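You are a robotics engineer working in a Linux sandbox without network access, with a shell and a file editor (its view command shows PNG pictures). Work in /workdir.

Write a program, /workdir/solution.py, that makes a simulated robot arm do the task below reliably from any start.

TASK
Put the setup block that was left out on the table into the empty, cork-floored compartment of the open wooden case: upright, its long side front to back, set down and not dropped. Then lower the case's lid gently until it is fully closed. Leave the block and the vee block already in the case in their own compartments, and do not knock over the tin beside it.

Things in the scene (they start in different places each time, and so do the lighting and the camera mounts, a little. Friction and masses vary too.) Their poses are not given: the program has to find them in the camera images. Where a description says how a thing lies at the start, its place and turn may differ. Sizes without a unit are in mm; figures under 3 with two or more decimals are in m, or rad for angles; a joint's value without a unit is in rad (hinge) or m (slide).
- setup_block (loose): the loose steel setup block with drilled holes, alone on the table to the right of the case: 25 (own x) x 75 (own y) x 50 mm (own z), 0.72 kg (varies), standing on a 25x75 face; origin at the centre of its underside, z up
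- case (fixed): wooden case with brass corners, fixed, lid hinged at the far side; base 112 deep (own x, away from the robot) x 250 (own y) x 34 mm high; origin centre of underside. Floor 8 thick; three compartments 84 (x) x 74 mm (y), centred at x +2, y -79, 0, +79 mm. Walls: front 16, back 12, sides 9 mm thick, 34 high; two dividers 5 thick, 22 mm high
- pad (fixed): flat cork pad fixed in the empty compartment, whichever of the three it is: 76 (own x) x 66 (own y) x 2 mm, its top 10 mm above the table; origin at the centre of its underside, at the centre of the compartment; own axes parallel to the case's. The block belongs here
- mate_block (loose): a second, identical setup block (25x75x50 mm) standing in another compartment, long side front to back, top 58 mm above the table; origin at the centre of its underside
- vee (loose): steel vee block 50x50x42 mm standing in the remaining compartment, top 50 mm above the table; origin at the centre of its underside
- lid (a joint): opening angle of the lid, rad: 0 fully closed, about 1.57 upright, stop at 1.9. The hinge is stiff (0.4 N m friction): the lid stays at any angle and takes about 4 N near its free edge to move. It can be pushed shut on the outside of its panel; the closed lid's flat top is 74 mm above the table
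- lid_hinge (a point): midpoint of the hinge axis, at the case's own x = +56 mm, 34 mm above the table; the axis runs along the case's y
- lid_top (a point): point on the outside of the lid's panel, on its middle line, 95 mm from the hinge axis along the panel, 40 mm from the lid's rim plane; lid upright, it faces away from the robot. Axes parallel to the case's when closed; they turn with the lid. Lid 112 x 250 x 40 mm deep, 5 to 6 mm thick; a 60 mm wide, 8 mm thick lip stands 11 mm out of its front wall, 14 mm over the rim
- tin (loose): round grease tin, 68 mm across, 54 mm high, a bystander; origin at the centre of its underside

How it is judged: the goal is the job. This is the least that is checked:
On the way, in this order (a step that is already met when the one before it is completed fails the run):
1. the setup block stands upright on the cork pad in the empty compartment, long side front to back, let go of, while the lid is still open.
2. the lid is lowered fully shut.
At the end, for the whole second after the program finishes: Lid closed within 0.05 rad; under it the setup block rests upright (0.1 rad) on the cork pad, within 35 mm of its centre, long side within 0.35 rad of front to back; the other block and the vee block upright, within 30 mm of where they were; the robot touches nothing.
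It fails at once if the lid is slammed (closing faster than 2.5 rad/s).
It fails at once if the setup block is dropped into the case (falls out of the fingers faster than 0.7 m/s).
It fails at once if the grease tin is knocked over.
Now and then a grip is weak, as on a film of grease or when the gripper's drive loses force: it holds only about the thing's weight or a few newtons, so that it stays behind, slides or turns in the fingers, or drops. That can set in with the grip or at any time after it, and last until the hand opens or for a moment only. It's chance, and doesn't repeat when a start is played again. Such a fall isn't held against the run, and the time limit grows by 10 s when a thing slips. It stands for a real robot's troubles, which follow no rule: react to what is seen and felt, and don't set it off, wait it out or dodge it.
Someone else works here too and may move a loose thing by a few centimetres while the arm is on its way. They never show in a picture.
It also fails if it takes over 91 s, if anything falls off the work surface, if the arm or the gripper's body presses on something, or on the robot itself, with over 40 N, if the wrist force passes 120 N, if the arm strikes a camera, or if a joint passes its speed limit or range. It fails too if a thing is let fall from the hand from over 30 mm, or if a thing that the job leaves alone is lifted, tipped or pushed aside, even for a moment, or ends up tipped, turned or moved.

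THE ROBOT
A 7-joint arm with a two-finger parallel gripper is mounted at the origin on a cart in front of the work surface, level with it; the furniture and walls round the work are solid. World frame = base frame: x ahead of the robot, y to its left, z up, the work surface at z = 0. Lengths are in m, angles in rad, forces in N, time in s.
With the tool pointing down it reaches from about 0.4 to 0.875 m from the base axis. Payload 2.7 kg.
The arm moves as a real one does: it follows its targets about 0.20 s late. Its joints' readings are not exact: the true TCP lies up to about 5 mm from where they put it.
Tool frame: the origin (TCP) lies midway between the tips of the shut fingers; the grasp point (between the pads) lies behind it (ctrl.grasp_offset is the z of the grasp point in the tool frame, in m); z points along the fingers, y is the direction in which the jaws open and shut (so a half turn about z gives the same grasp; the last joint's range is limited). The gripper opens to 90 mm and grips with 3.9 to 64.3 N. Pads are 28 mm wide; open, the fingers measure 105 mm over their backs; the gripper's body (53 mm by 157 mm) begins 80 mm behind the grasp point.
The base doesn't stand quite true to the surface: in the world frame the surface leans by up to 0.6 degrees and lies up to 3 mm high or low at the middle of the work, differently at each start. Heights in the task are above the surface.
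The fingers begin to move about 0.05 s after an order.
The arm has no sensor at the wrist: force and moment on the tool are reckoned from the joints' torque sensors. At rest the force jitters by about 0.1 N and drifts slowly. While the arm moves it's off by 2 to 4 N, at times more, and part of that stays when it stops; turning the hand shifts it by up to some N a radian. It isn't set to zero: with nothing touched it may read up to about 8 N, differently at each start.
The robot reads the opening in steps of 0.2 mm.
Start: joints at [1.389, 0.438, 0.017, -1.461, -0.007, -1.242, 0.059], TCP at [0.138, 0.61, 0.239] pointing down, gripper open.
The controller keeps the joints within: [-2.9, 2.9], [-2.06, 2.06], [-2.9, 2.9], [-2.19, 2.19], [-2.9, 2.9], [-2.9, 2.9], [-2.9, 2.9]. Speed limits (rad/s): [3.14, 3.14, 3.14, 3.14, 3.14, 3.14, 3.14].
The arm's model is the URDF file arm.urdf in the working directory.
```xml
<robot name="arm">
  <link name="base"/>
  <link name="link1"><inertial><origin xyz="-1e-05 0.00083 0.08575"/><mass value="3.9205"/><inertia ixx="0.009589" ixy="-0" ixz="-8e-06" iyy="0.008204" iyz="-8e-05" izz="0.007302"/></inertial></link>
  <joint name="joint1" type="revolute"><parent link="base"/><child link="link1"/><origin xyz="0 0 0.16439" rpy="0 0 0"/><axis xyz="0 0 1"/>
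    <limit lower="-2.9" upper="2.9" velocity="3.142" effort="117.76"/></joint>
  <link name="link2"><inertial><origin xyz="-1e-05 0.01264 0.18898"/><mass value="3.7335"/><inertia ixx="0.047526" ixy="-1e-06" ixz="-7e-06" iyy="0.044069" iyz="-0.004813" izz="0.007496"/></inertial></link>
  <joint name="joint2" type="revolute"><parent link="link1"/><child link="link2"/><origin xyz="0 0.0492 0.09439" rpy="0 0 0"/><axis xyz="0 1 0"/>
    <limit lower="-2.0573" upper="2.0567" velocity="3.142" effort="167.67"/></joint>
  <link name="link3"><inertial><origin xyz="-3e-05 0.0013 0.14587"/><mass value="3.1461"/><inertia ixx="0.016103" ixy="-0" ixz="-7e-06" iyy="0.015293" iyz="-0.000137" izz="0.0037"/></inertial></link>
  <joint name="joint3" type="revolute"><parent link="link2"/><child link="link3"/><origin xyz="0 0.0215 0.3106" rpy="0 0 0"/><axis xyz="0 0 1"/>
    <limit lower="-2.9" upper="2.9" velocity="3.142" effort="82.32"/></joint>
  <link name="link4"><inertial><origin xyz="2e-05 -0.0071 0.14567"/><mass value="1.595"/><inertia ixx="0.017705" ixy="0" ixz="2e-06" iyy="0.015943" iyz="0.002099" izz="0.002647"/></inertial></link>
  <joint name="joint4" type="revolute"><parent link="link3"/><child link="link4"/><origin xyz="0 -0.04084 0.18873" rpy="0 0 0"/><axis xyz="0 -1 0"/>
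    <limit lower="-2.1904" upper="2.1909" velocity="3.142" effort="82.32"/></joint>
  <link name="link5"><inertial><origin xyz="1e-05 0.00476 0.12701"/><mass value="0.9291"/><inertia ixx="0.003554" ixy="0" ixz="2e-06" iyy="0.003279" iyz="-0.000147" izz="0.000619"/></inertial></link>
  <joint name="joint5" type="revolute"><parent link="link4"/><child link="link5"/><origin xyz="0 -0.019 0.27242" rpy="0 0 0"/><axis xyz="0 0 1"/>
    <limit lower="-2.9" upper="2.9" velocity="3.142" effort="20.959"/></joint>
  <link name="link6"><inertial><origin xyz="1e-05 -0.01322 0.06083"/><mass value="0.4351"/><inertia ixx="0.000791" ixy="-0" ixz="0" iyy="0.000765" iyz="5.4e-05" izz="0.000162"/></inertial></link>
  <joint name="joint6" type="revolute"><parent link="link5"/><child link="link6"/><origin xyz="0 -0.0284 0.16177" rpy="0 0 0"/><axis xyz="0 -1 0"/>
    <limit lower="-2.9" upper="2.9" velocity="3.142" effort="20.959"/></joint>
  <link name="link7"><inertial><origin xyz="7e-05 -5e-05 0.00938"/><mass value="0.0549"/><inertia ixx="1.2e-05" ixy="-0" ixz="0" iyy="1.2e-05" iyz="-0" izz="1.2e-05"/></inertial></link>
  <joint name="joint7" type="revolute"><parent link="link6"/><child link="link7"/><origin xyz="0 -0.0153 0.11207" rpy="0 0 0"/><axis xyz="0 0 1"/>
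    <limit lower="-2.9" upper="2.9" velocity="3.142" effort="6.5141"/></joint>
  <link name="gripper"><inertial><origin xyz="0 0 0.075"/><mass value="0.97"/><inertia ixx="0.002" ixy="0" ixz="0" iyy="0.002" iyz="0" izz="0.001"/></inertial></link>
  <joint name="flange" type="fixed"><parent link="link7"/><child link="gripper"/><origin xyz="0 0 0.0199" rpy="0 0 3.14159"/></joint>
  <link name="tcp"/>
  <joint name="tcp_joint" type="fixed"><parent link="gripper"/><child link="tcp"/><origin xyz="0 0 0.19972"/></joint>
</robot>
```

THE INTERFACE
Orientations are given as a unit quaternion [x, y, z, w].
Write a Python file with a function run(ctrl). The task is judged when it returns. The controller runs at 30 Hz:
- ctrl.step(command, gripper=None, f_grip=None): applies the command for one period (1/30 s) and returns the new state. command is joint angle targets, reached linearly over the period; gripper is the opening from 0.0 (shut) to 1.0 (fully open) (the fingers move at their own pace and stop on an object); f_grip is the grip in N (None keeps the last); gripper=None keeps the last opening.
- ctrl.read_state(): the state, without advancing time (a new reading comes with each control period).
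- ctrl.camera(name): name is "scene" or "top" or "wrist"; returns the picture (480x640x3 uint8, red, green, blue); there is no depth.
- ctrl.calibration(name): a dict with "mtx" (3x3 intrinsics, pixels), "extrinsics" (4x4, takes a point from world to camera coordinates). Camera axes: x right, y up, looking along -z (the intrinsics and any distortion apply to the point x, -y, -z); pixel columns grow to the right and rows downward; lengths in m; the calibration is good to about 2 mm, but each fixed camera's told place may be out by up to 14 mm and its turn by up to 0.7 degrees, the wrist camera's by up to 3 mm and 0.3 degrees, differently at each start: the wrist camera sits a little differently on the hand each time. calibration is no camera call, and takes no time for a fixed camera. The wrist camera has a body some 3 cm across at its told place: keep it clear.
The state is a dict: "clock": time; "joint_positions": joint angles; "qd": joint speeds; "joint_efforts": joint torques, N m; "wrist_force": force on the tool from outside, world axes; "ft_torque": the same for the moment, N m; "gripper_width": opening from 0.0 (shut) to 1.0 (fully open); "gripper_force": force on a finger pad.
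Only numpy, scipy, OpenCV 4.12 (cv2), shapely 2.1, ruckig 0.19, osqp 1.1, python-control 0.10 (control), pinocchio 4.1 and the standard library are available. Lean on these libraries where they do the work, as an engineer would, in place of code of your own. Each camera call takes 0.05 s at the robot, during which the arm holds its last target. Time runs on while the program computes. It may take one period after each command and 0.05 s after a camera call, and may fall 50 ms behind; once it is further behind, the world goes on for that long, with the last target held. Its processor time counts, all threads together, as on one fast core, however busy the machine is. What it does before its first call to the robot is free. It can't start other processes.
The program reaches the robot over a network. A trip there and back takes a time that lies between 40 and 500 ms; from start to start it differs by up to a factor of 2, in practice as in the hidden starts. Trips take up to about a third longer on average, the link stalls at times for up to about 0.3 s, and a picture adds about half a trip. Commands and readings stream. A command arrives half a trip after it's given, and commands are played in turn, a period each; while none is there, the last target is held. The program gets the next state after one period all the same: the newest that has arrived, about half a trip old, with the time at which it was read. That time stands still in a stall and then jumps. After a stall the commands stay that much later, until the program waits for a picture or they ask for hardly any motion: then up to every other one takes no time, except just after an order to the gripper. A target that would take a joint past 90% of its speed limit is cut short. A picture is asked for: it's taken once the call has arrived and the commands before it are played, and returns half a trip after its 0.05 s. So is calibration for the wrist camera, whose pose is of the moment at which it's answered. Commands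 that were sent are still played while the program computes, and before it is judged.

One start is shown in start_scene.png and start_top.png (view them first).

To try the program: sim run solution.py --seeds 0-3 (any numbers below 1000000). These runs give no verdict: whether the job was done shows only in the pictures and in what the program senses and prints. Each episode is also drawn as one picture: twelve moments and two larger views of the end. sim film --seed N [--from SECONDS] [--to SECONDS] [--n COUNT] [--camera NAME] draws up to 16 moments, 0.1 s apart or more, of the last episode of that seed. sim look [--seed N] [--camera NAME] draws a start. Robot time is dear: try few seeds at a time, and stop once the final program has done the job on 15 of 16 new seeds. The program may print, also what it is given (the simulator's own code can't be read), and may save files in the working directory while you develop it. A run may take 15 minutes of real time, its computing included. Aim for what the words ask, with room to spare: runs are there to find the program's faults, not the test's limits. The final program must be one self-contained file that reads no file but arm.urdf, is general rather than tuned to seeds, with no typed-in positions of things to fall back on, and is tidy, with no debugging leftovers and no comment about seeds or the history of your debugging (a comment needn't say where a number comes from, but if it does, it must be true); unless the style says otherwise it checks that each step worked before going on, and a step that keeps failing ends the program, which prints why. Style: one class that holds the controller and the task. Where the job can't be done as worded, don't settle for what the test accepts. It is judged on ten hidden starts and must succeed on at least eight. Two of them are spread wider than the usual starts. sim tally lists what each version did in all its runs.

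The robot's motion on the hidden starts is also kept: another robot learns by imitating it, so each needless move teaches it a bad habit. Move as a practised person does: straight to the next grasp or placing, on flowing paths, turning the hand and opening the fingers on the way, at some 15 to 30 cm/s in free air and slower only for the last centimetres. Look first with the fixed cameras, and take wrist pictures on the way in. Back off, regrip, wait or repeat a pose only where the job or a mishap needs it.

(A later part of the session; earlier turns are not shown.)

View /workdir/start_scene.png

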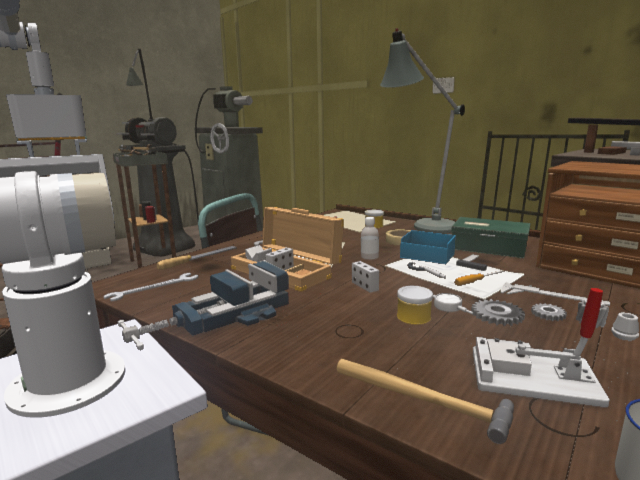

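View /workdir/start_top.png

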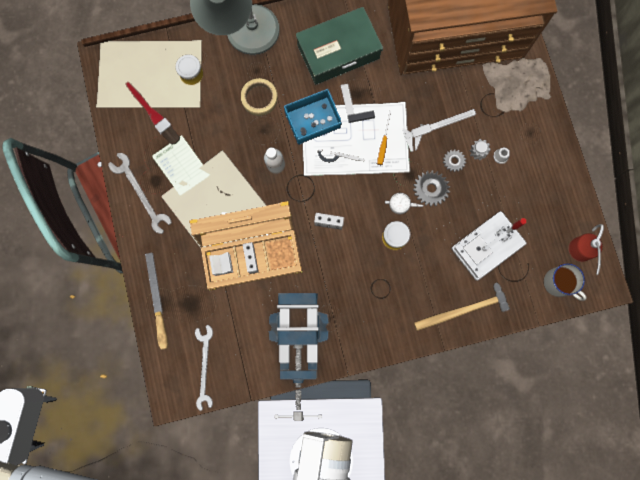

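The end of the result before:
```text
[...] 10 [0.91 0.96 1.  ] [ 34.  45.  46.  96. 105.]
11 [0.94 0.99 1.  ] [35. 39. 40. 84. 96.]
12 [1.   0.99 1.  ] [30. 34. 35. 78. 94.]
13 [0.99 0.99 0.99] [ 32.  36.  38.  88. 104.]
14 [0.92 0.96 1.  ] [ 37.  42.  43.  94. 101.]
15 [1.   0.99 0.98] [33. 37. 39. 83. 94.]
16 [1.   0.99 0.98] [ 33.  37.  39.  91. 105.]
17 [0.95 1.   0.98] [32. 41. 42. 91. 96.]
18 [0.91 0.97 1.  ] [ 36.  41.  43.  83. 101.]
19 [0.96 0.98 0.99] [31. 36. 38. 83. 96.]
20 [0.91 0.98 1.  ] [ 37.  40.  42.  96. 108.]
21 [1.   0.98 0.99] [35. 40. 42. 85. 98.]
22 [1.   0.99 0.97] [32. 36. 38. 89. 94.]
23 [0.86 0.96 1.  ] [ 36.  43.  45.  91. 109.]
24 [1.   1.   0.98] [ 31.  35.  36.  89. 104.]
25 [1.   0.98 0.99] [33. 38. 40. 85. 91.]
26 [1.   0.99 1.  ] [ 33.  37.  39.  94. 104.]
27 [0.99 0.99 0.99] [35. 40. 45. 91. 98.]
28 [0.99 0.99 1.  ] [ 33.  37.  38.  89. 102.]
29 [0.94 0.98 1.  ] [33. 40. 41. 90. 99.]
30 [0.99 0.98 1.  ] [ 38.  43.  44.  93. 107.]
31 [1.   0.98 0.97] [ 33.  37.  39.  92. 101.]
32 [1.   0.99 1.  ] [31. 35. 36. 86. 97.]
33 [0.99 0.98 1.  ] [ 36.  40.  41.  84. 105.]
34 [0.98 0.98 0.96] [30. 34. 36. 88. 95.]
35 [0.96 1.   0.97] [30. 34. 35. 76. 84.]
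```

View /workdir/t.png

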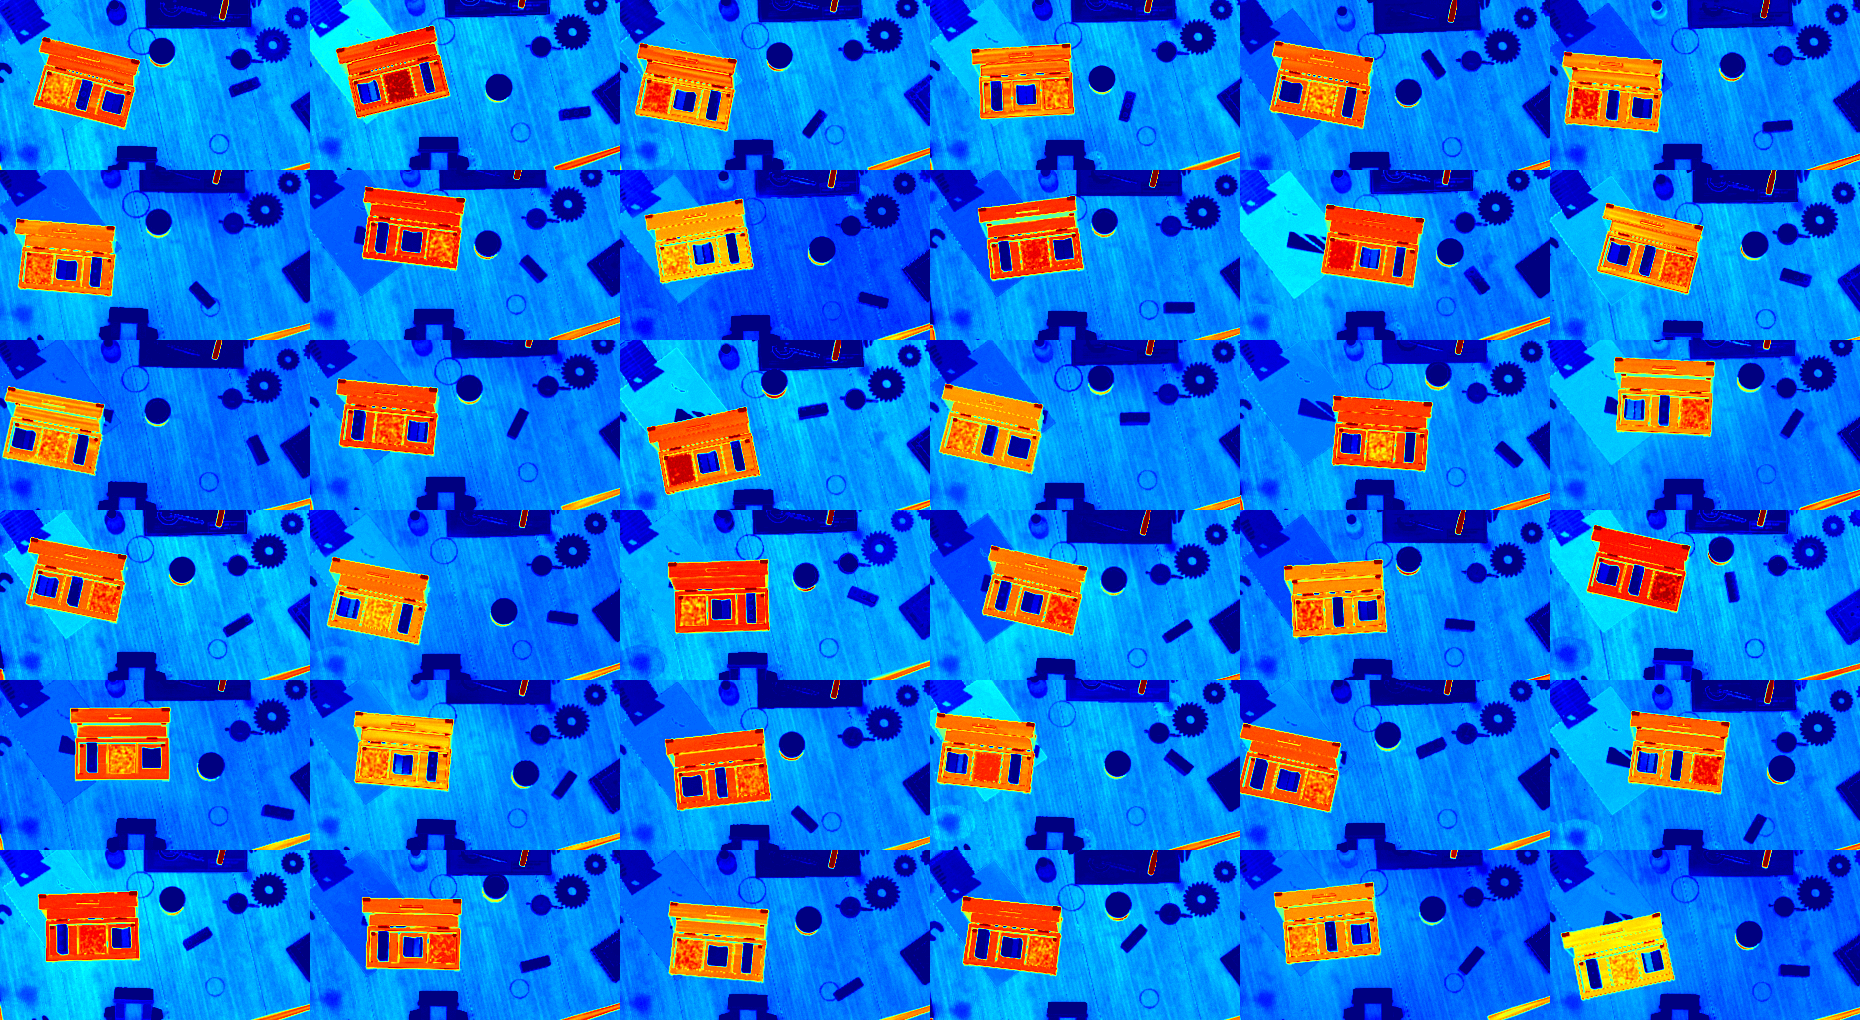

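```bash
cd /workdir; cat > v0.py <<'E'
import cv2, numpy as np, pinocchio as pin, pickle, time
from scipy.ndimage import uniform_filter1d
DT=1/30
def projection(cal):
    return np.asarray(cal['mtx'])@np.diag([1.,-1,-1])@np.asarray(cal['extrinsics'])[:3]
def project(P,X):
    h=np.asarray(X)@P[:,:3].T+P[:,3]; return h[...,:2]/h[...,2:]
def plane_h(P,z): return np.column_stack([P[:,0],P[:,1],P[:,2]*z+P[:,3]])
def plan_view(im,P,z,lo,hi,res):
    A=np.array([[res,0,lo[0]],[0,res,lo[1]],[0,0,1]])
    size=tuple(int(round(v)) for v in (np.array(hi)-lo)/res)
    return cv2.warpPerspective(im,plane_h(P,z)@A,size,flags=cv2.INTER_LINEAR|cv2.WARP_INVERSE_MAP)
def woodness(im):
    f=im.astype(np.float32); return np.minimum(f[...,0],1.25*f[...,1])-f[...,2]
def tmpl(yaw,res):
    n=int(0.046/res); g=np.arange(-n,n+1)*res; x,y=np.meshgrid(g,g)
    a=x*np.cos(yaw)+y*np.sin(yaw); b=-x*np.sin(yaw)+y*np.cos(yaw)
    soft=lambda d: np.clip(d/res+.5,0,1)
    t=soft(np.minimum(.0375-abs(a),.0125-abs(b)))
    for c in(-.025,0,.025): t*=1-soft(.005-np.hypot(a-c,b))
    return t.astype(np.float32)
def find_block(im,P,lo,hi,res=.0025):
    v=plan_view(im.min(2).astype(np.float32),P,.05,lo,hi,res); best=(-1,)
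    for yaw in np.arange(0,np.pi,np.pi/36):
        t=tmpl(yaw,res); r=cv2.matchTemplate(v,t,cv2.TM_CCOEFF_NORMED); _,m,_,l=cv2.minMaxLoc(r)
        if m>best[0]: best=(m,np.array(lo)+(np.array(l)+len(t)//2)*res,yaw)
    return best
def find_case(im,P):
    lo=np.array([.3,-.5]); res=.0025
    v=plan_view(woodness(im),P,.034,lo,(1.,.6),res)
    m=cv2.morphologyEx((v>65).astype(np.uint8),cv2.MORPH_CLOSE,np.ones((3,3)))
    c=max(cv2.findContours(m,cv2.RETR_EXTERNAL,cv2.CHAIN_APPROX_NONE)[0],key=cv2.contourArea)[:,0]*res+lo
    _,_,a=cv2.minAreaRect(c.astype(np.float32)); yaw=(np.radians(a)+np.pi/4)%(np.pi/2)-np.pi/4
    R=np.array([[np.cos(yaw),-np.sin(yaw)],[np.sin(yaw),np.cos(yaw)]]); l=c@R
    x0=l[:,0].min(); f=l[l[:,0]<x0+.08]
    return R@[x0+.056,(f[:,1].min()+f[:,1].max())/2],yaw
def rot(yaw): 
    c,s=np.cos(yaw),np.sin(yaw); return np.array([[c,s,0],[s,-c,0],[0,0,-1.]])
class R:
    def __init__(s,ctrl):
        s.c=ctrl; s.m=pin.buildModelFromUrdf('arm.urdf'); s.d=s.m.createData(); s.f=s.m.getFrameId('tcp')
        s.st=ctrl.read_state(); s.q=np.array(s.st['joint_positions']); T=s.fk(s.q); s.p=np.r_[T[:3,3],np.arctan2(T[1,0],T[0,0])]; s.log=[]; s.pics=[]
    def fk(s,q):
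        pin.framesForwardKinematics(s.m,s.d,np.asarray(q)); return s.d.oMf[s.f].homogeneous.copy()
    def ik(s,p,q):
        q=q.copy()
        for i in range(4):
            T=s.fk(q); e=np.r_[p[:3]-T[:3,3],pin.log3(rot(p[3])@T[:3,:3].T)]
            J=pin.computeFrameJacobian(s.m,s.d,q,s.f,pin.LOCAL_WORLD_ALIGNED)
            J[:,2]=0
            q+=J.T@np.linalg.solve(J@J.T+1e-5*np.eye(6),e)
        return q
    def step(s,**k):
        s.st=s.c.step(s.q,**k); s.log.append((s.q.copy(),s.st))
    def move(s,p,T,**k):
        p0=s.p.copy(); n=int(T*30)
        for i in range(1,n+1):
            u=i/n; s.p=p0+(np.array(p)-p0)*(10*u**3-15*u**4+6*u**5); s.q=s.ik(s.p,s.q); s.step(**k)
    def wait(s,T,**k):
        for i in range(int(T*30)): s.step(**k)
    def pic(s):
        s.wait(.3); im=s.c.camera('wrist'); st=s.c.read_state(); cal=s.c.calibration('wrist'); s.pics.append((im,cal,st)); return im,projection(cal)
def run(ctrl):
    r=R(ctrl); top=ctrl.camera('top'); cal=ctrl.calibration('top'); P=projection(cal)
    r.pics.append((top,cal,None)); r.pics.append((ctrl.camera('scene'),ctrl.calibration('scene'),None))
    c,cy=find_case(top,P); m,b,by=find_block(top,P,(.35,-.45),(.85,c[1]-.12)); print(c,cy,m,b,by)
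    by=(by+np.pi/2)%np.pi-np.pi/2
    r.move([*c,.22,cy],2.5); r.pic()
    r.move([*b,.12,by],2.5,gripper=.72); im,Pw=r.pic()
    m,b,by2=find_block(im,Pw,b-.1,b+.1,.001); by+=(by2-by+np.pi/2)%np.pi-np.pi/2; print(m,b,by)
    r.move([*b,.08,by],.8); r.pic()
    r.move([*b,.025,by],1); r.wait(.3); r.pic(); r.wait(.8,gripper=0,f_grip=50); r.pic()
    r.move([*b,.13,by],1); r.wait(.5)
    r.move([c[0]-.035,c[1],.13,cy],2); r.pic()
    r.move([*b,.13,by],2); r.move([*b,.032,by],1); r.move([*b,.022,by],2); r.wait(.5);  r.wait(.6,gripper=.6); r.move([*b,.1,by],1)
    pickle.dump((r.pics,r.log),open('data/v0_%d.pk'%int(abs(c[0])*1e4),'wb'))
E
sim run v0.py --seeds 0-2; ls data/*.pk
```

```text
seed 0: ran (26.07 s)
  peaks (forces smoothed over 0.04 s; joint_speed as a share of its limit): {'wrist_N': 13.73, 'joint_speed': 0.26}
  printed:
    [0.55999828 0.19291281] -0.25224250106934587 0.9546214938163757 [ 0.5875 -0.235 ] 1.9198621771937625
    0.9755606651306152 [ 0.5835 -0.236 ] -1.2217304763960306
seed 1: ran (25.29 s)
  peaks (forces smoothed over 0.04 s; joint_speed as a share of its limit): {'wrist_N': 16.32, 'joint_speed': 0.28}
  printed:
    [0.54275669 0.17429232] 0.22082880160190932 0.9679533839225769 [ 0.4675 -0.2875] 1.658062789394613
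    0.9674235582351685 [ 0.4815 -0.3105] -1.4835298641951802
seed 2: ran (25.16 s)
  peaks (forces smoothed over 0.04 s; joint_speed as a share of its limit): {'wrist_N': 50.99, 'joint_speed': 0.23}; upsets: ['setup_block was moved 19 mm at 5.6 s']
  printed:
    [0.54167149 0.23952399] -0.2069919320394824 0.9619570970535278 [ 0.4725 -0.1075] 2.443460952792061
    0.9652051329612732 [ 0.4765 -0.1225] -0.6981317007977319
seed 0 drawn, picture: /workdir/pics/film_5_0.png
seed 1 drawn, picture: /workdir/pics/film_5_1.png
seed 2 drawn, picture: /workdir/pics/film_5_2.png
3 run
data/probe_163036.pk
data/probe_163038.pk
data/v0_5416.pk
data/v0_5427.pk
data/v0_5599.pk
```

```bash
cd /workdir; cat > t2.py <<'E'
import pickle,cv2,numpy as np, matplotlib.pyplot as plt, pinocchio as pin
m=pin.buildModelFromUrdf('arm.urdf'); d=m.createData()
def fk(q): pin.framesForwardKinematics(m,d,q); return d.oMf[m.getFrameId('tcp')].translation.copy()
fig,ax=plt.subplots(4,3,figsize=(20,12))
for k,n in enumerate([5599,5427,5416]):
    pics,log=pickle.load(open(f'data/v0_{n}.pk','rb'))
    im=[p[0][...,::-1] for p in pics[2:]]
    cv2.imwrite(f'w{k}.png',np.vstack([np.hstack(im[:3]),np.hstack(im[3:])]))
    t=np.array([s['clock'] for q,s in log]); c=np.array([fk(q) for q,s in log]); a=np.array([fk(s['joint_positions']) for q,s in log])
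    ax[0,k].plot(t,c);ax[0,k].plot(t,a,'--'); ax[1,k].plot(t,(a-c)*1e3); ax[1,k].set_ylim(-6,6); ax[1,k].grid()
    ax[2,k].plot(t,[s['wrist_force'] for q,s in log]); ax[2,k].grid()
    ax[3,k].plot(t,[[s['gripper_force'],s['gripper_width']*90] for q,s in log]);ax[3,k].plot(t,[s['ft_torque']*30 for q,s in log]); ax[3,k].grid()
plt.tight_layout();plt.savefig('t.png',dpi=90)
E
python t2.py
```

View /workdir/t.png

View /workdir/w0.png

View /workdir/w1.png

View /workdir/w2.png

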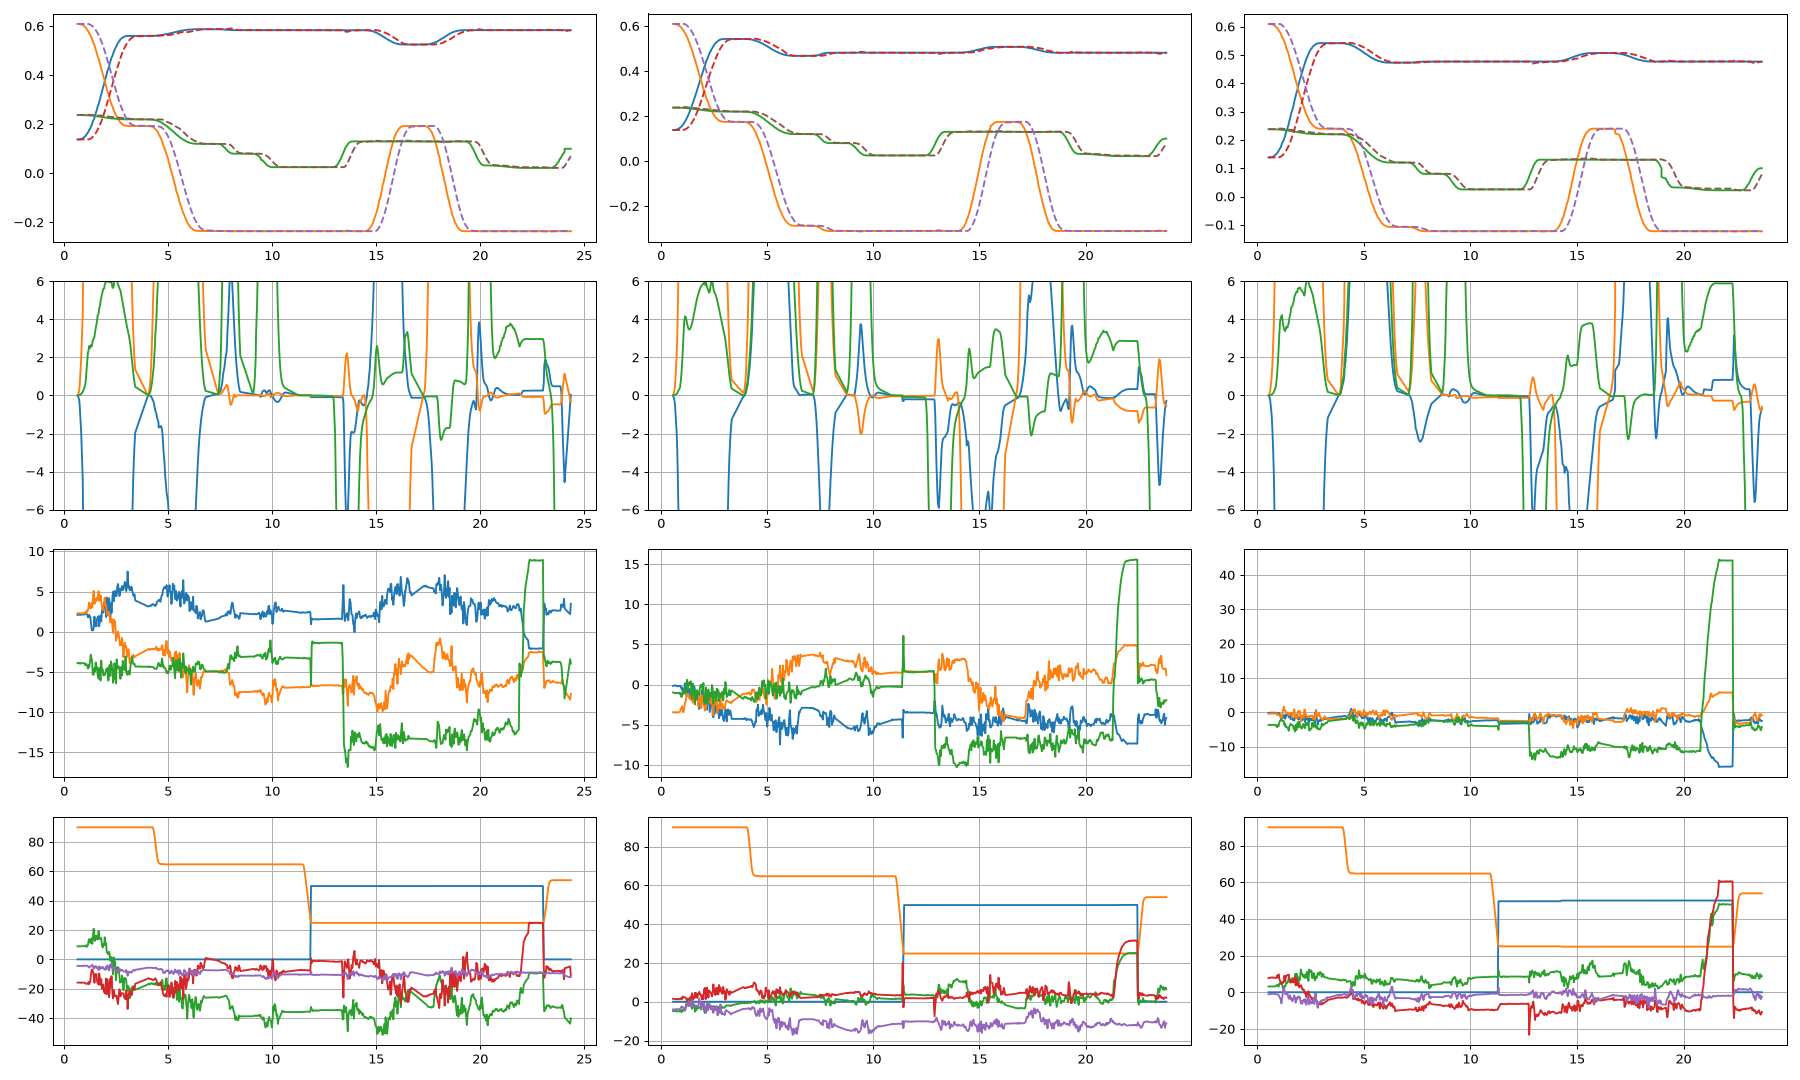

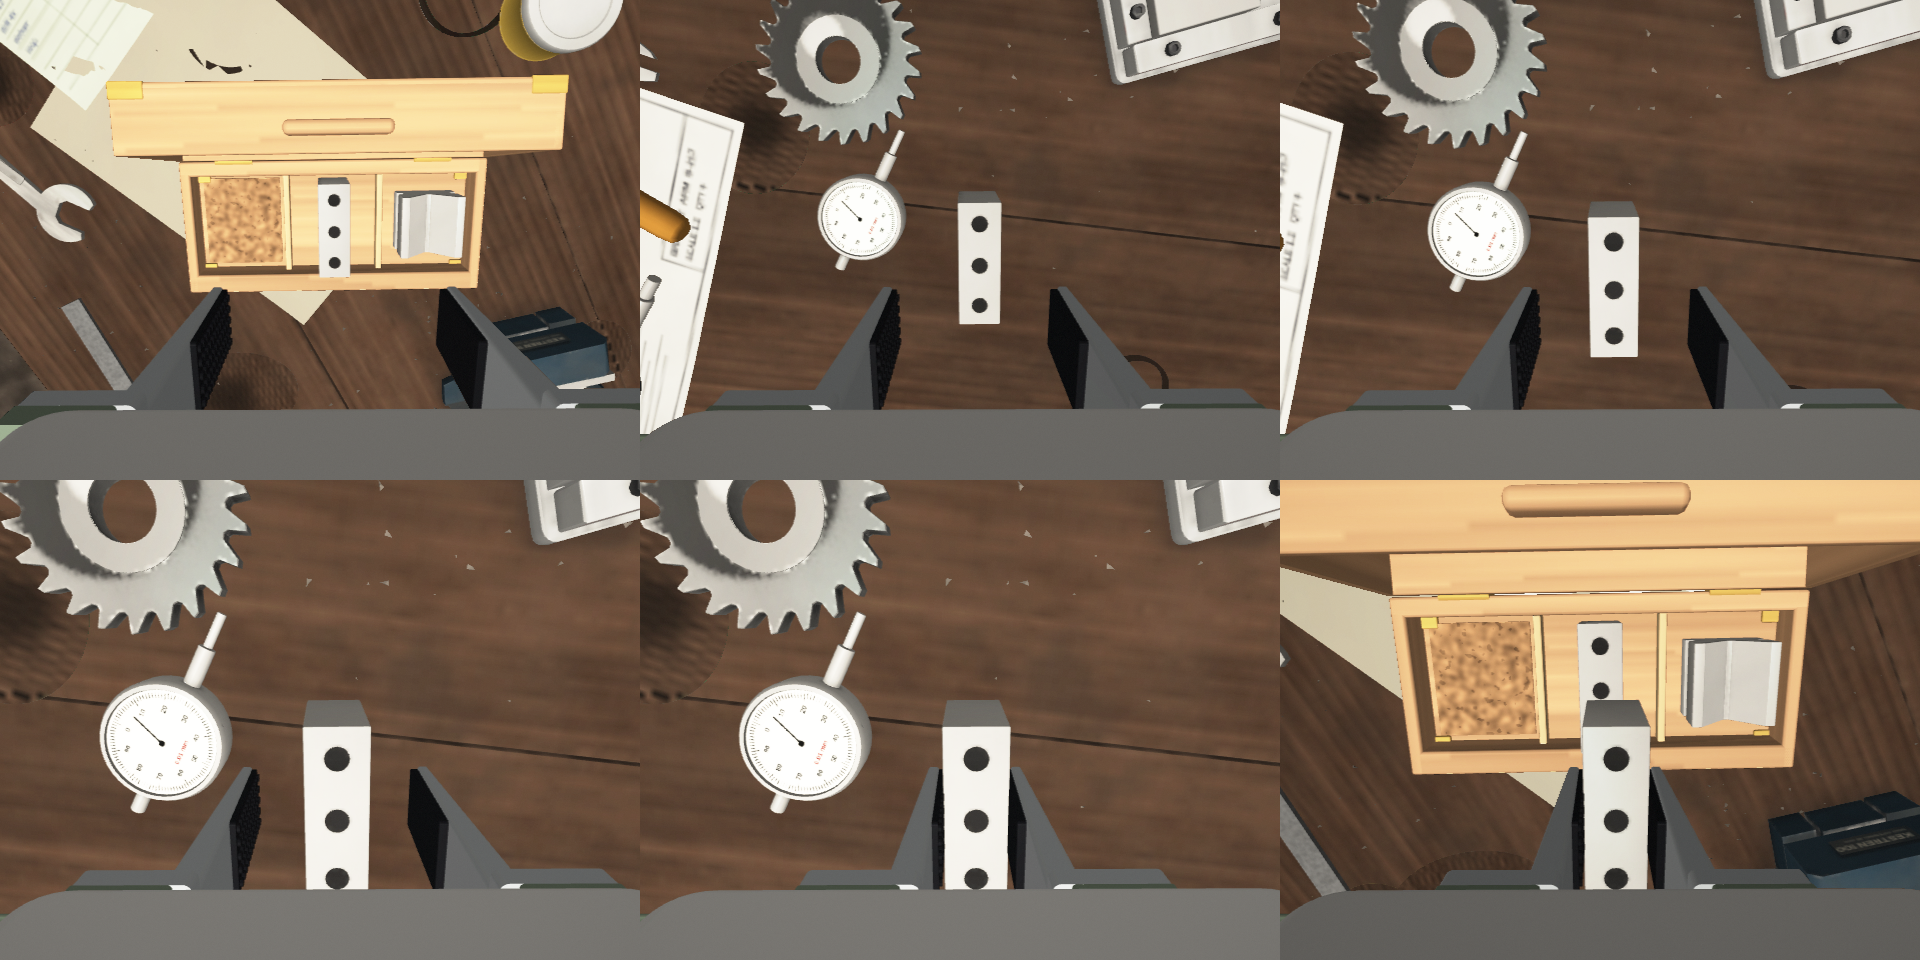

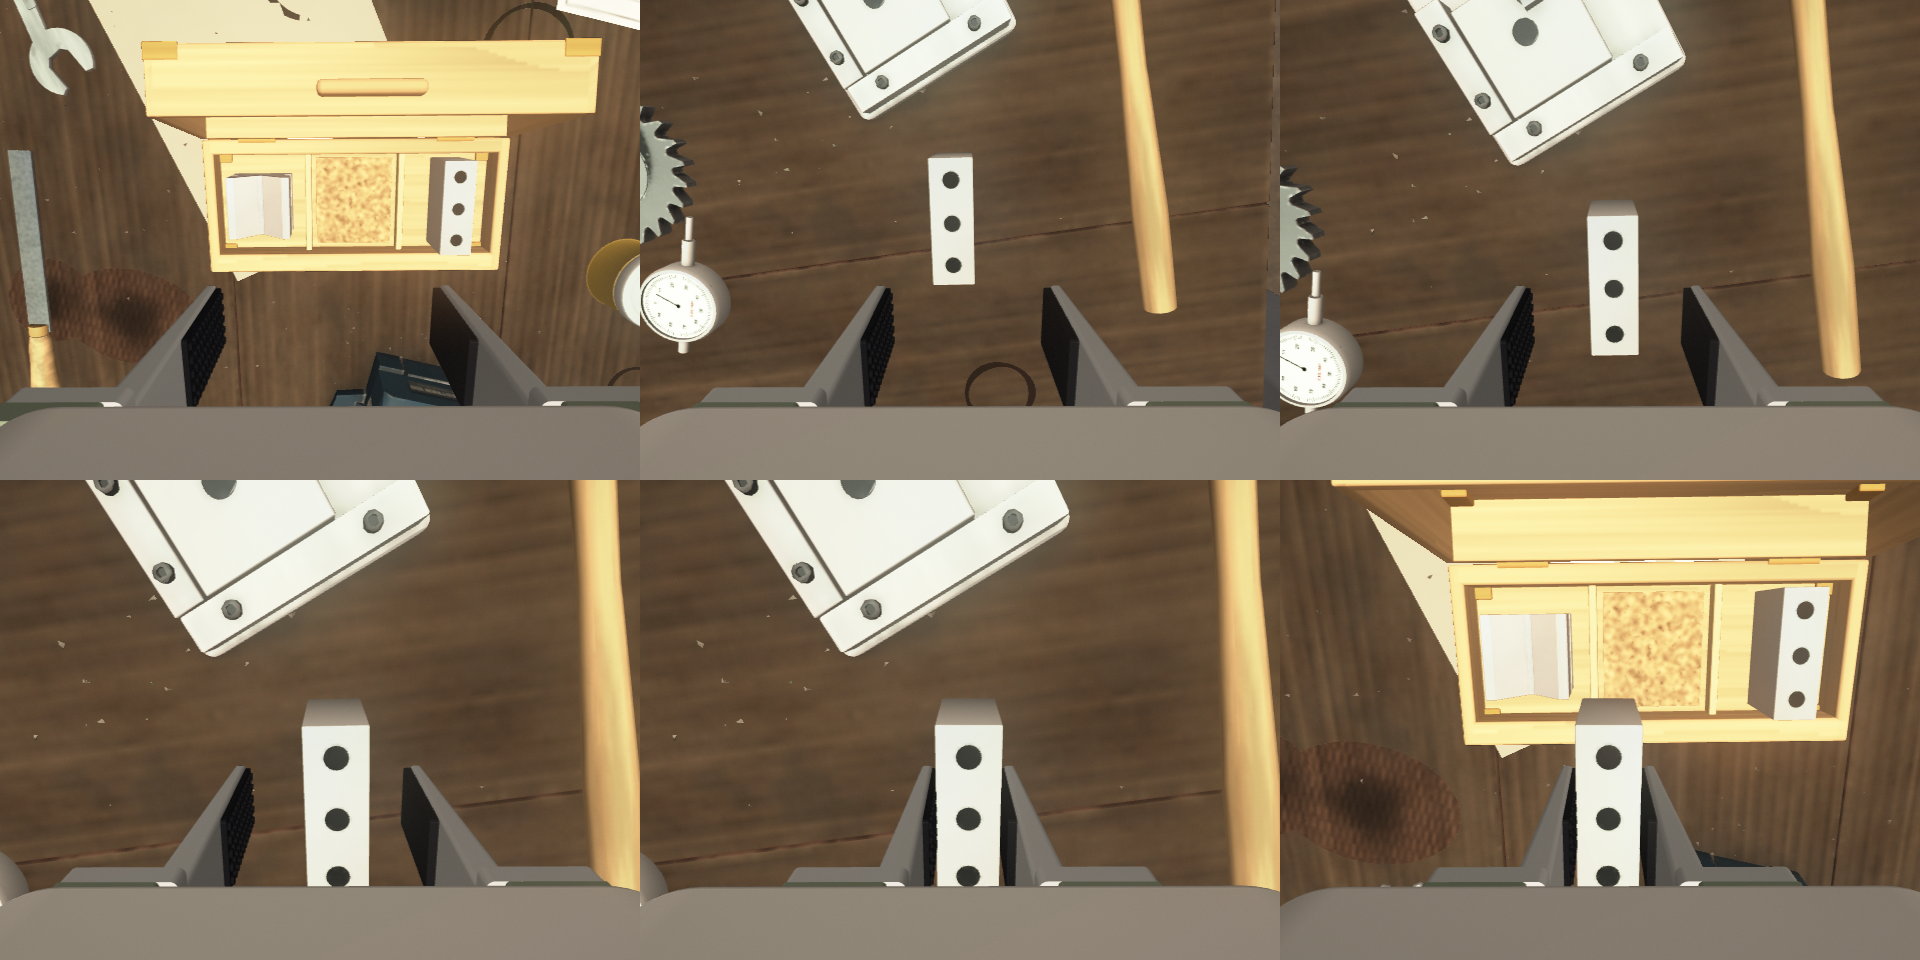

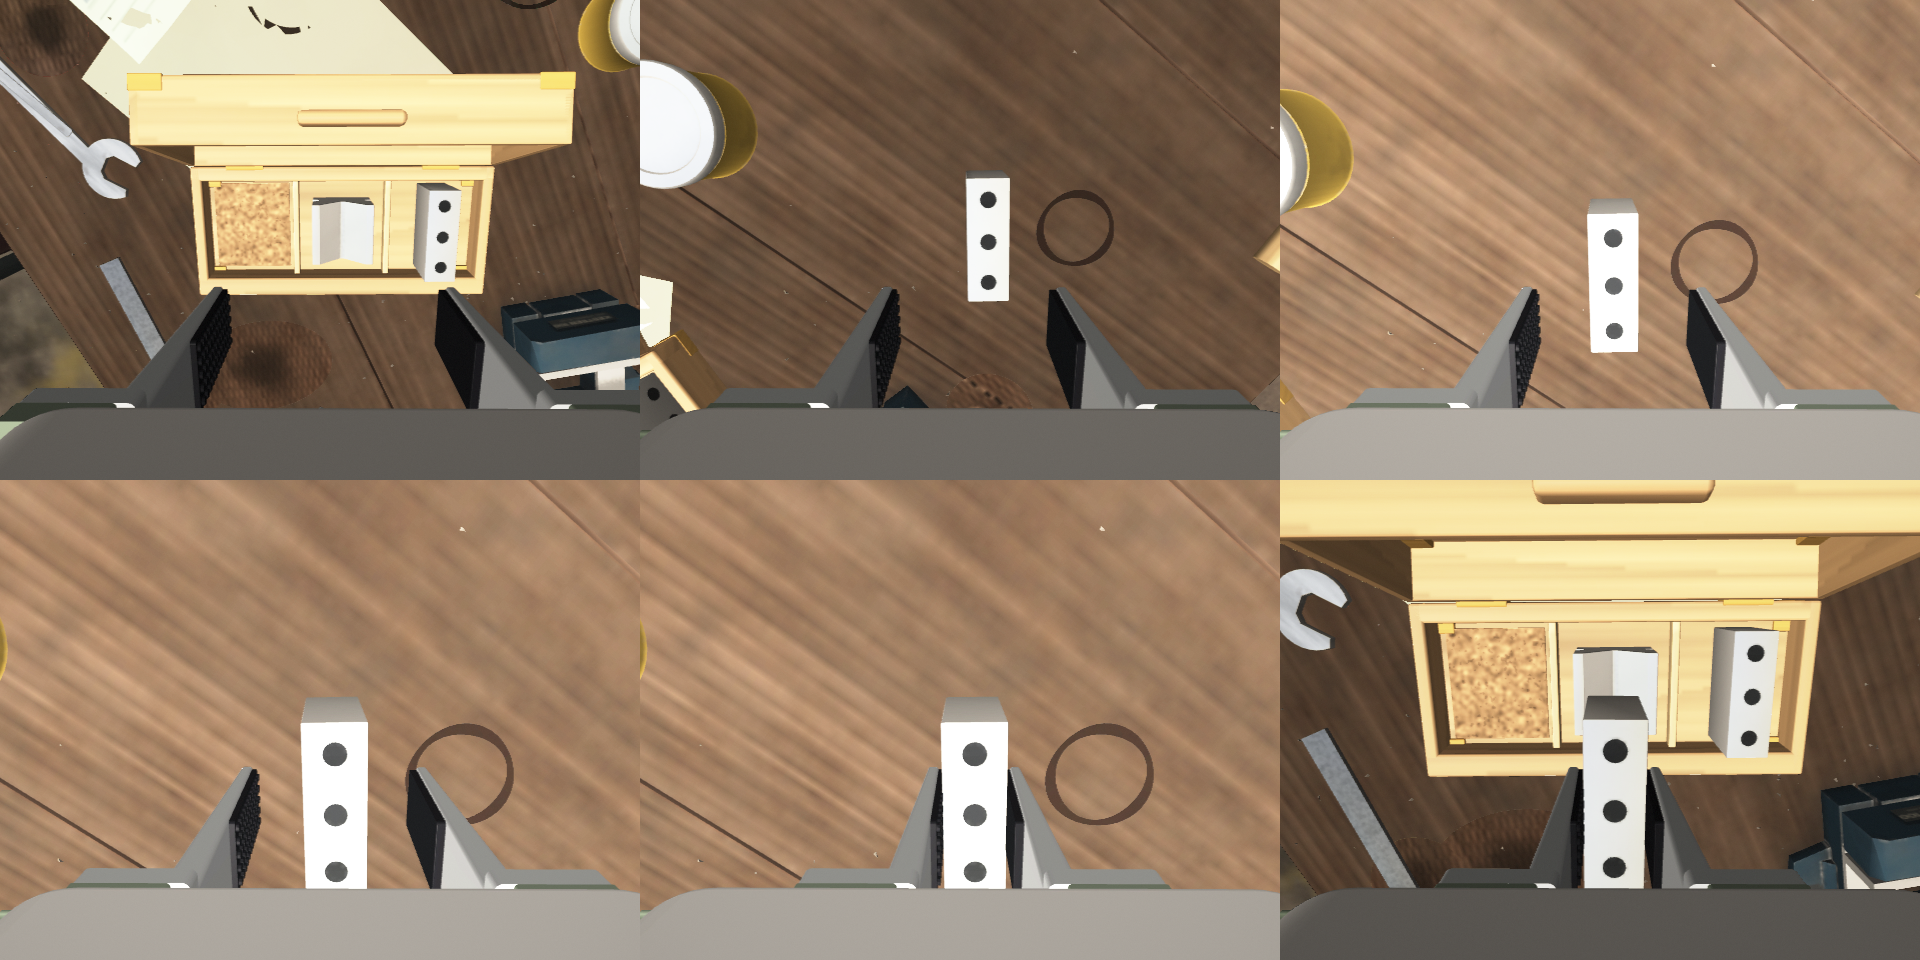

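```bash
cd /workdir; cat > t3.py <<'E'
import pickle,cv2,numpy as np, matplotlib.pyplot as plt
from v0 import *
np.set_printoptions(precision=3,suppress=True,linewidth=160)
pics,log=pickle.load(open('data/v0_5599.pk','rb'))
Pt,Ps=projection(pics[0][1]),projection(pics[1][1])
def tri(a,b):
    X=cv2.triangulatePoints(Pt,Ps,np.array(a,float),np.array(b,float)); return (X[:3]/X[3]).ravel()
print('bottle',tri((284,146),(363,207)),'lamp low',tri((240,0),(391,80)),'vise',tri((306,293),(262,256)),'tin',tri((332,190),(370,247)),'clamp',tri((534,222),(588,261)))
class C:
    def read_state(s): return log[0][1]
r=R(C())
for z in (.015,.075,.12,.18,.22):
  for d,rs in ((1,np.arange(.6,.95,.005)),(-1,np.arange(.6,.25,-.005))):
    q=r.q.copy()
    for a in np.linspace(1.3,0,20): q=r.ik(np.array([.6*np.cos(a),.6*np.sin(a),z,a]),q)
    for x in rs:
        q2=r.ik(np.array([x,0,z,0]),q)
        if abs(q2[3])>2.17 or abs(q2[3])<.35: break
        q=q2
    print(z,x,q)
fig,ax=plt.subplots(3,1,figsize=(18,12))
t=np.array([s['clock'] for q,s in log]); c=np.array([r.fk(q)[:3,3] for q,s in log]); a=np.array([r.fk(s['joint_positions'])[:3,3] for q,s in log])
m=(t>12.8)&(t<14.8); ax[0].plot(t[m],c[m,2],'.-');ax[0].plot(t[m],a[m,2],'.-'); ax[0].grid()
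for p in pics[2:]: print(p[2]['clock'],(r.fk(p[2]['joint_positions'])[:3,3]-c[np.searchsorted(t,p[2]['clock'])-1])*1e3)
m=(t>15.6)&(t<17.8); ax[1].plot(t[m],c[m,1],'.-');ax[1].plot(t[m],a[m,1],'.-'); ax[1].grid(); ax[1].set_ylim(.16,.2)
pics,log=pickle.load(open('data/v0_5416.pk','rb'))
t=np.array([s['clock'] for q,s in log]); m=(t>11.5)&(t<17)
ax[2].plot(t[m],np.array([[s['gripper_force']-50,s['gripper_width']*90-25,s['wrist_force'][2]/10] for q,s in log])[m],'.-')
plt.tight_layout();plt.savefig('t.png',dpi=80)
E
python t3.py
```

View /workdir/t.png

```text
bottle [0.784 0.105 0.129] lamp low [0.995 0.177 0.477] vise [0.408 0.052 0.087] tin [ 0.682 -0.017  0.058] clamp [ 0.579 -0.518  0.151]
0.015 0.9200000000000003 [ 0.033  1.305  0.017 -0.363 -0.016 -1.474  0.039]
0.015 0.4299999999999998 [ 0.062  0.417  0.017 -2.166 -0.013 -0.558  0.088]
0.075 0.9100000000000003 [ 0.033  1.227  0.017 -0.388 -0.016 -1.526  0.04 ]
0.075 0.4149999999999998 [ 0.064  0.279  0.017 -2.162 -0.007 -0.701  0.085]
0.12 0.9000000000000002 [ 0.034  1.169  0.017 -0.404 -0.015 -1.568  0.04 ]
0.12 0.3949999999999998 [ 0.067  0.167  0.017 -2.165 -0.004 -0.81   0.086]
0.18 0.8850000000000002 [ 0.034  1.102  0.017 -0.404 -0.015 -1.636  0.041]
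0.18 0.35999999999999976 [ 0.074  0.01   0.017 -2.165 -0.    -0.967  0.09 ]
0.22 0.8750000000000002 [ 0.035  1.07   0.017 -0.377 -0.015 -1.695  0.041]
0.22 0.32999999999999974 [ 0.08  -0.102  0.017 -2.162  0.002 -1.082  0.096]
3.7917 [-0.155  0.199  0.024]
7.1667 [0.156 0.385 0.08 ]
8.825 [ 0.179 -0.043  0.297]
11.025 [0.043 0.005 0.059]
12.6917 [-0.092 -0.022 -0.003]
17.0667 [-0.099 -0.252 -0.119]
```

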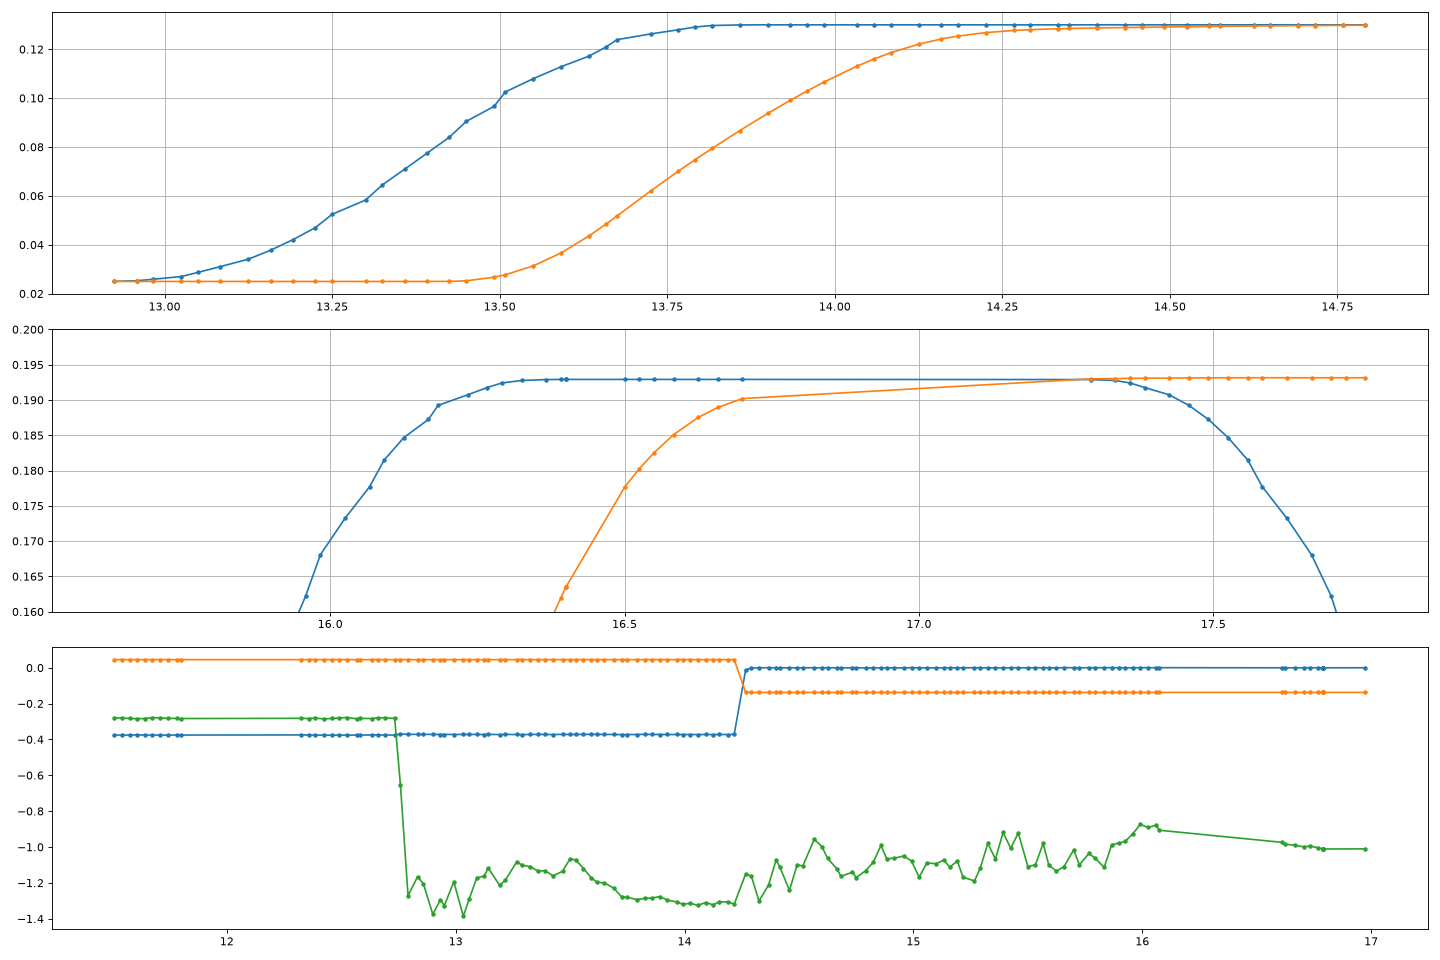

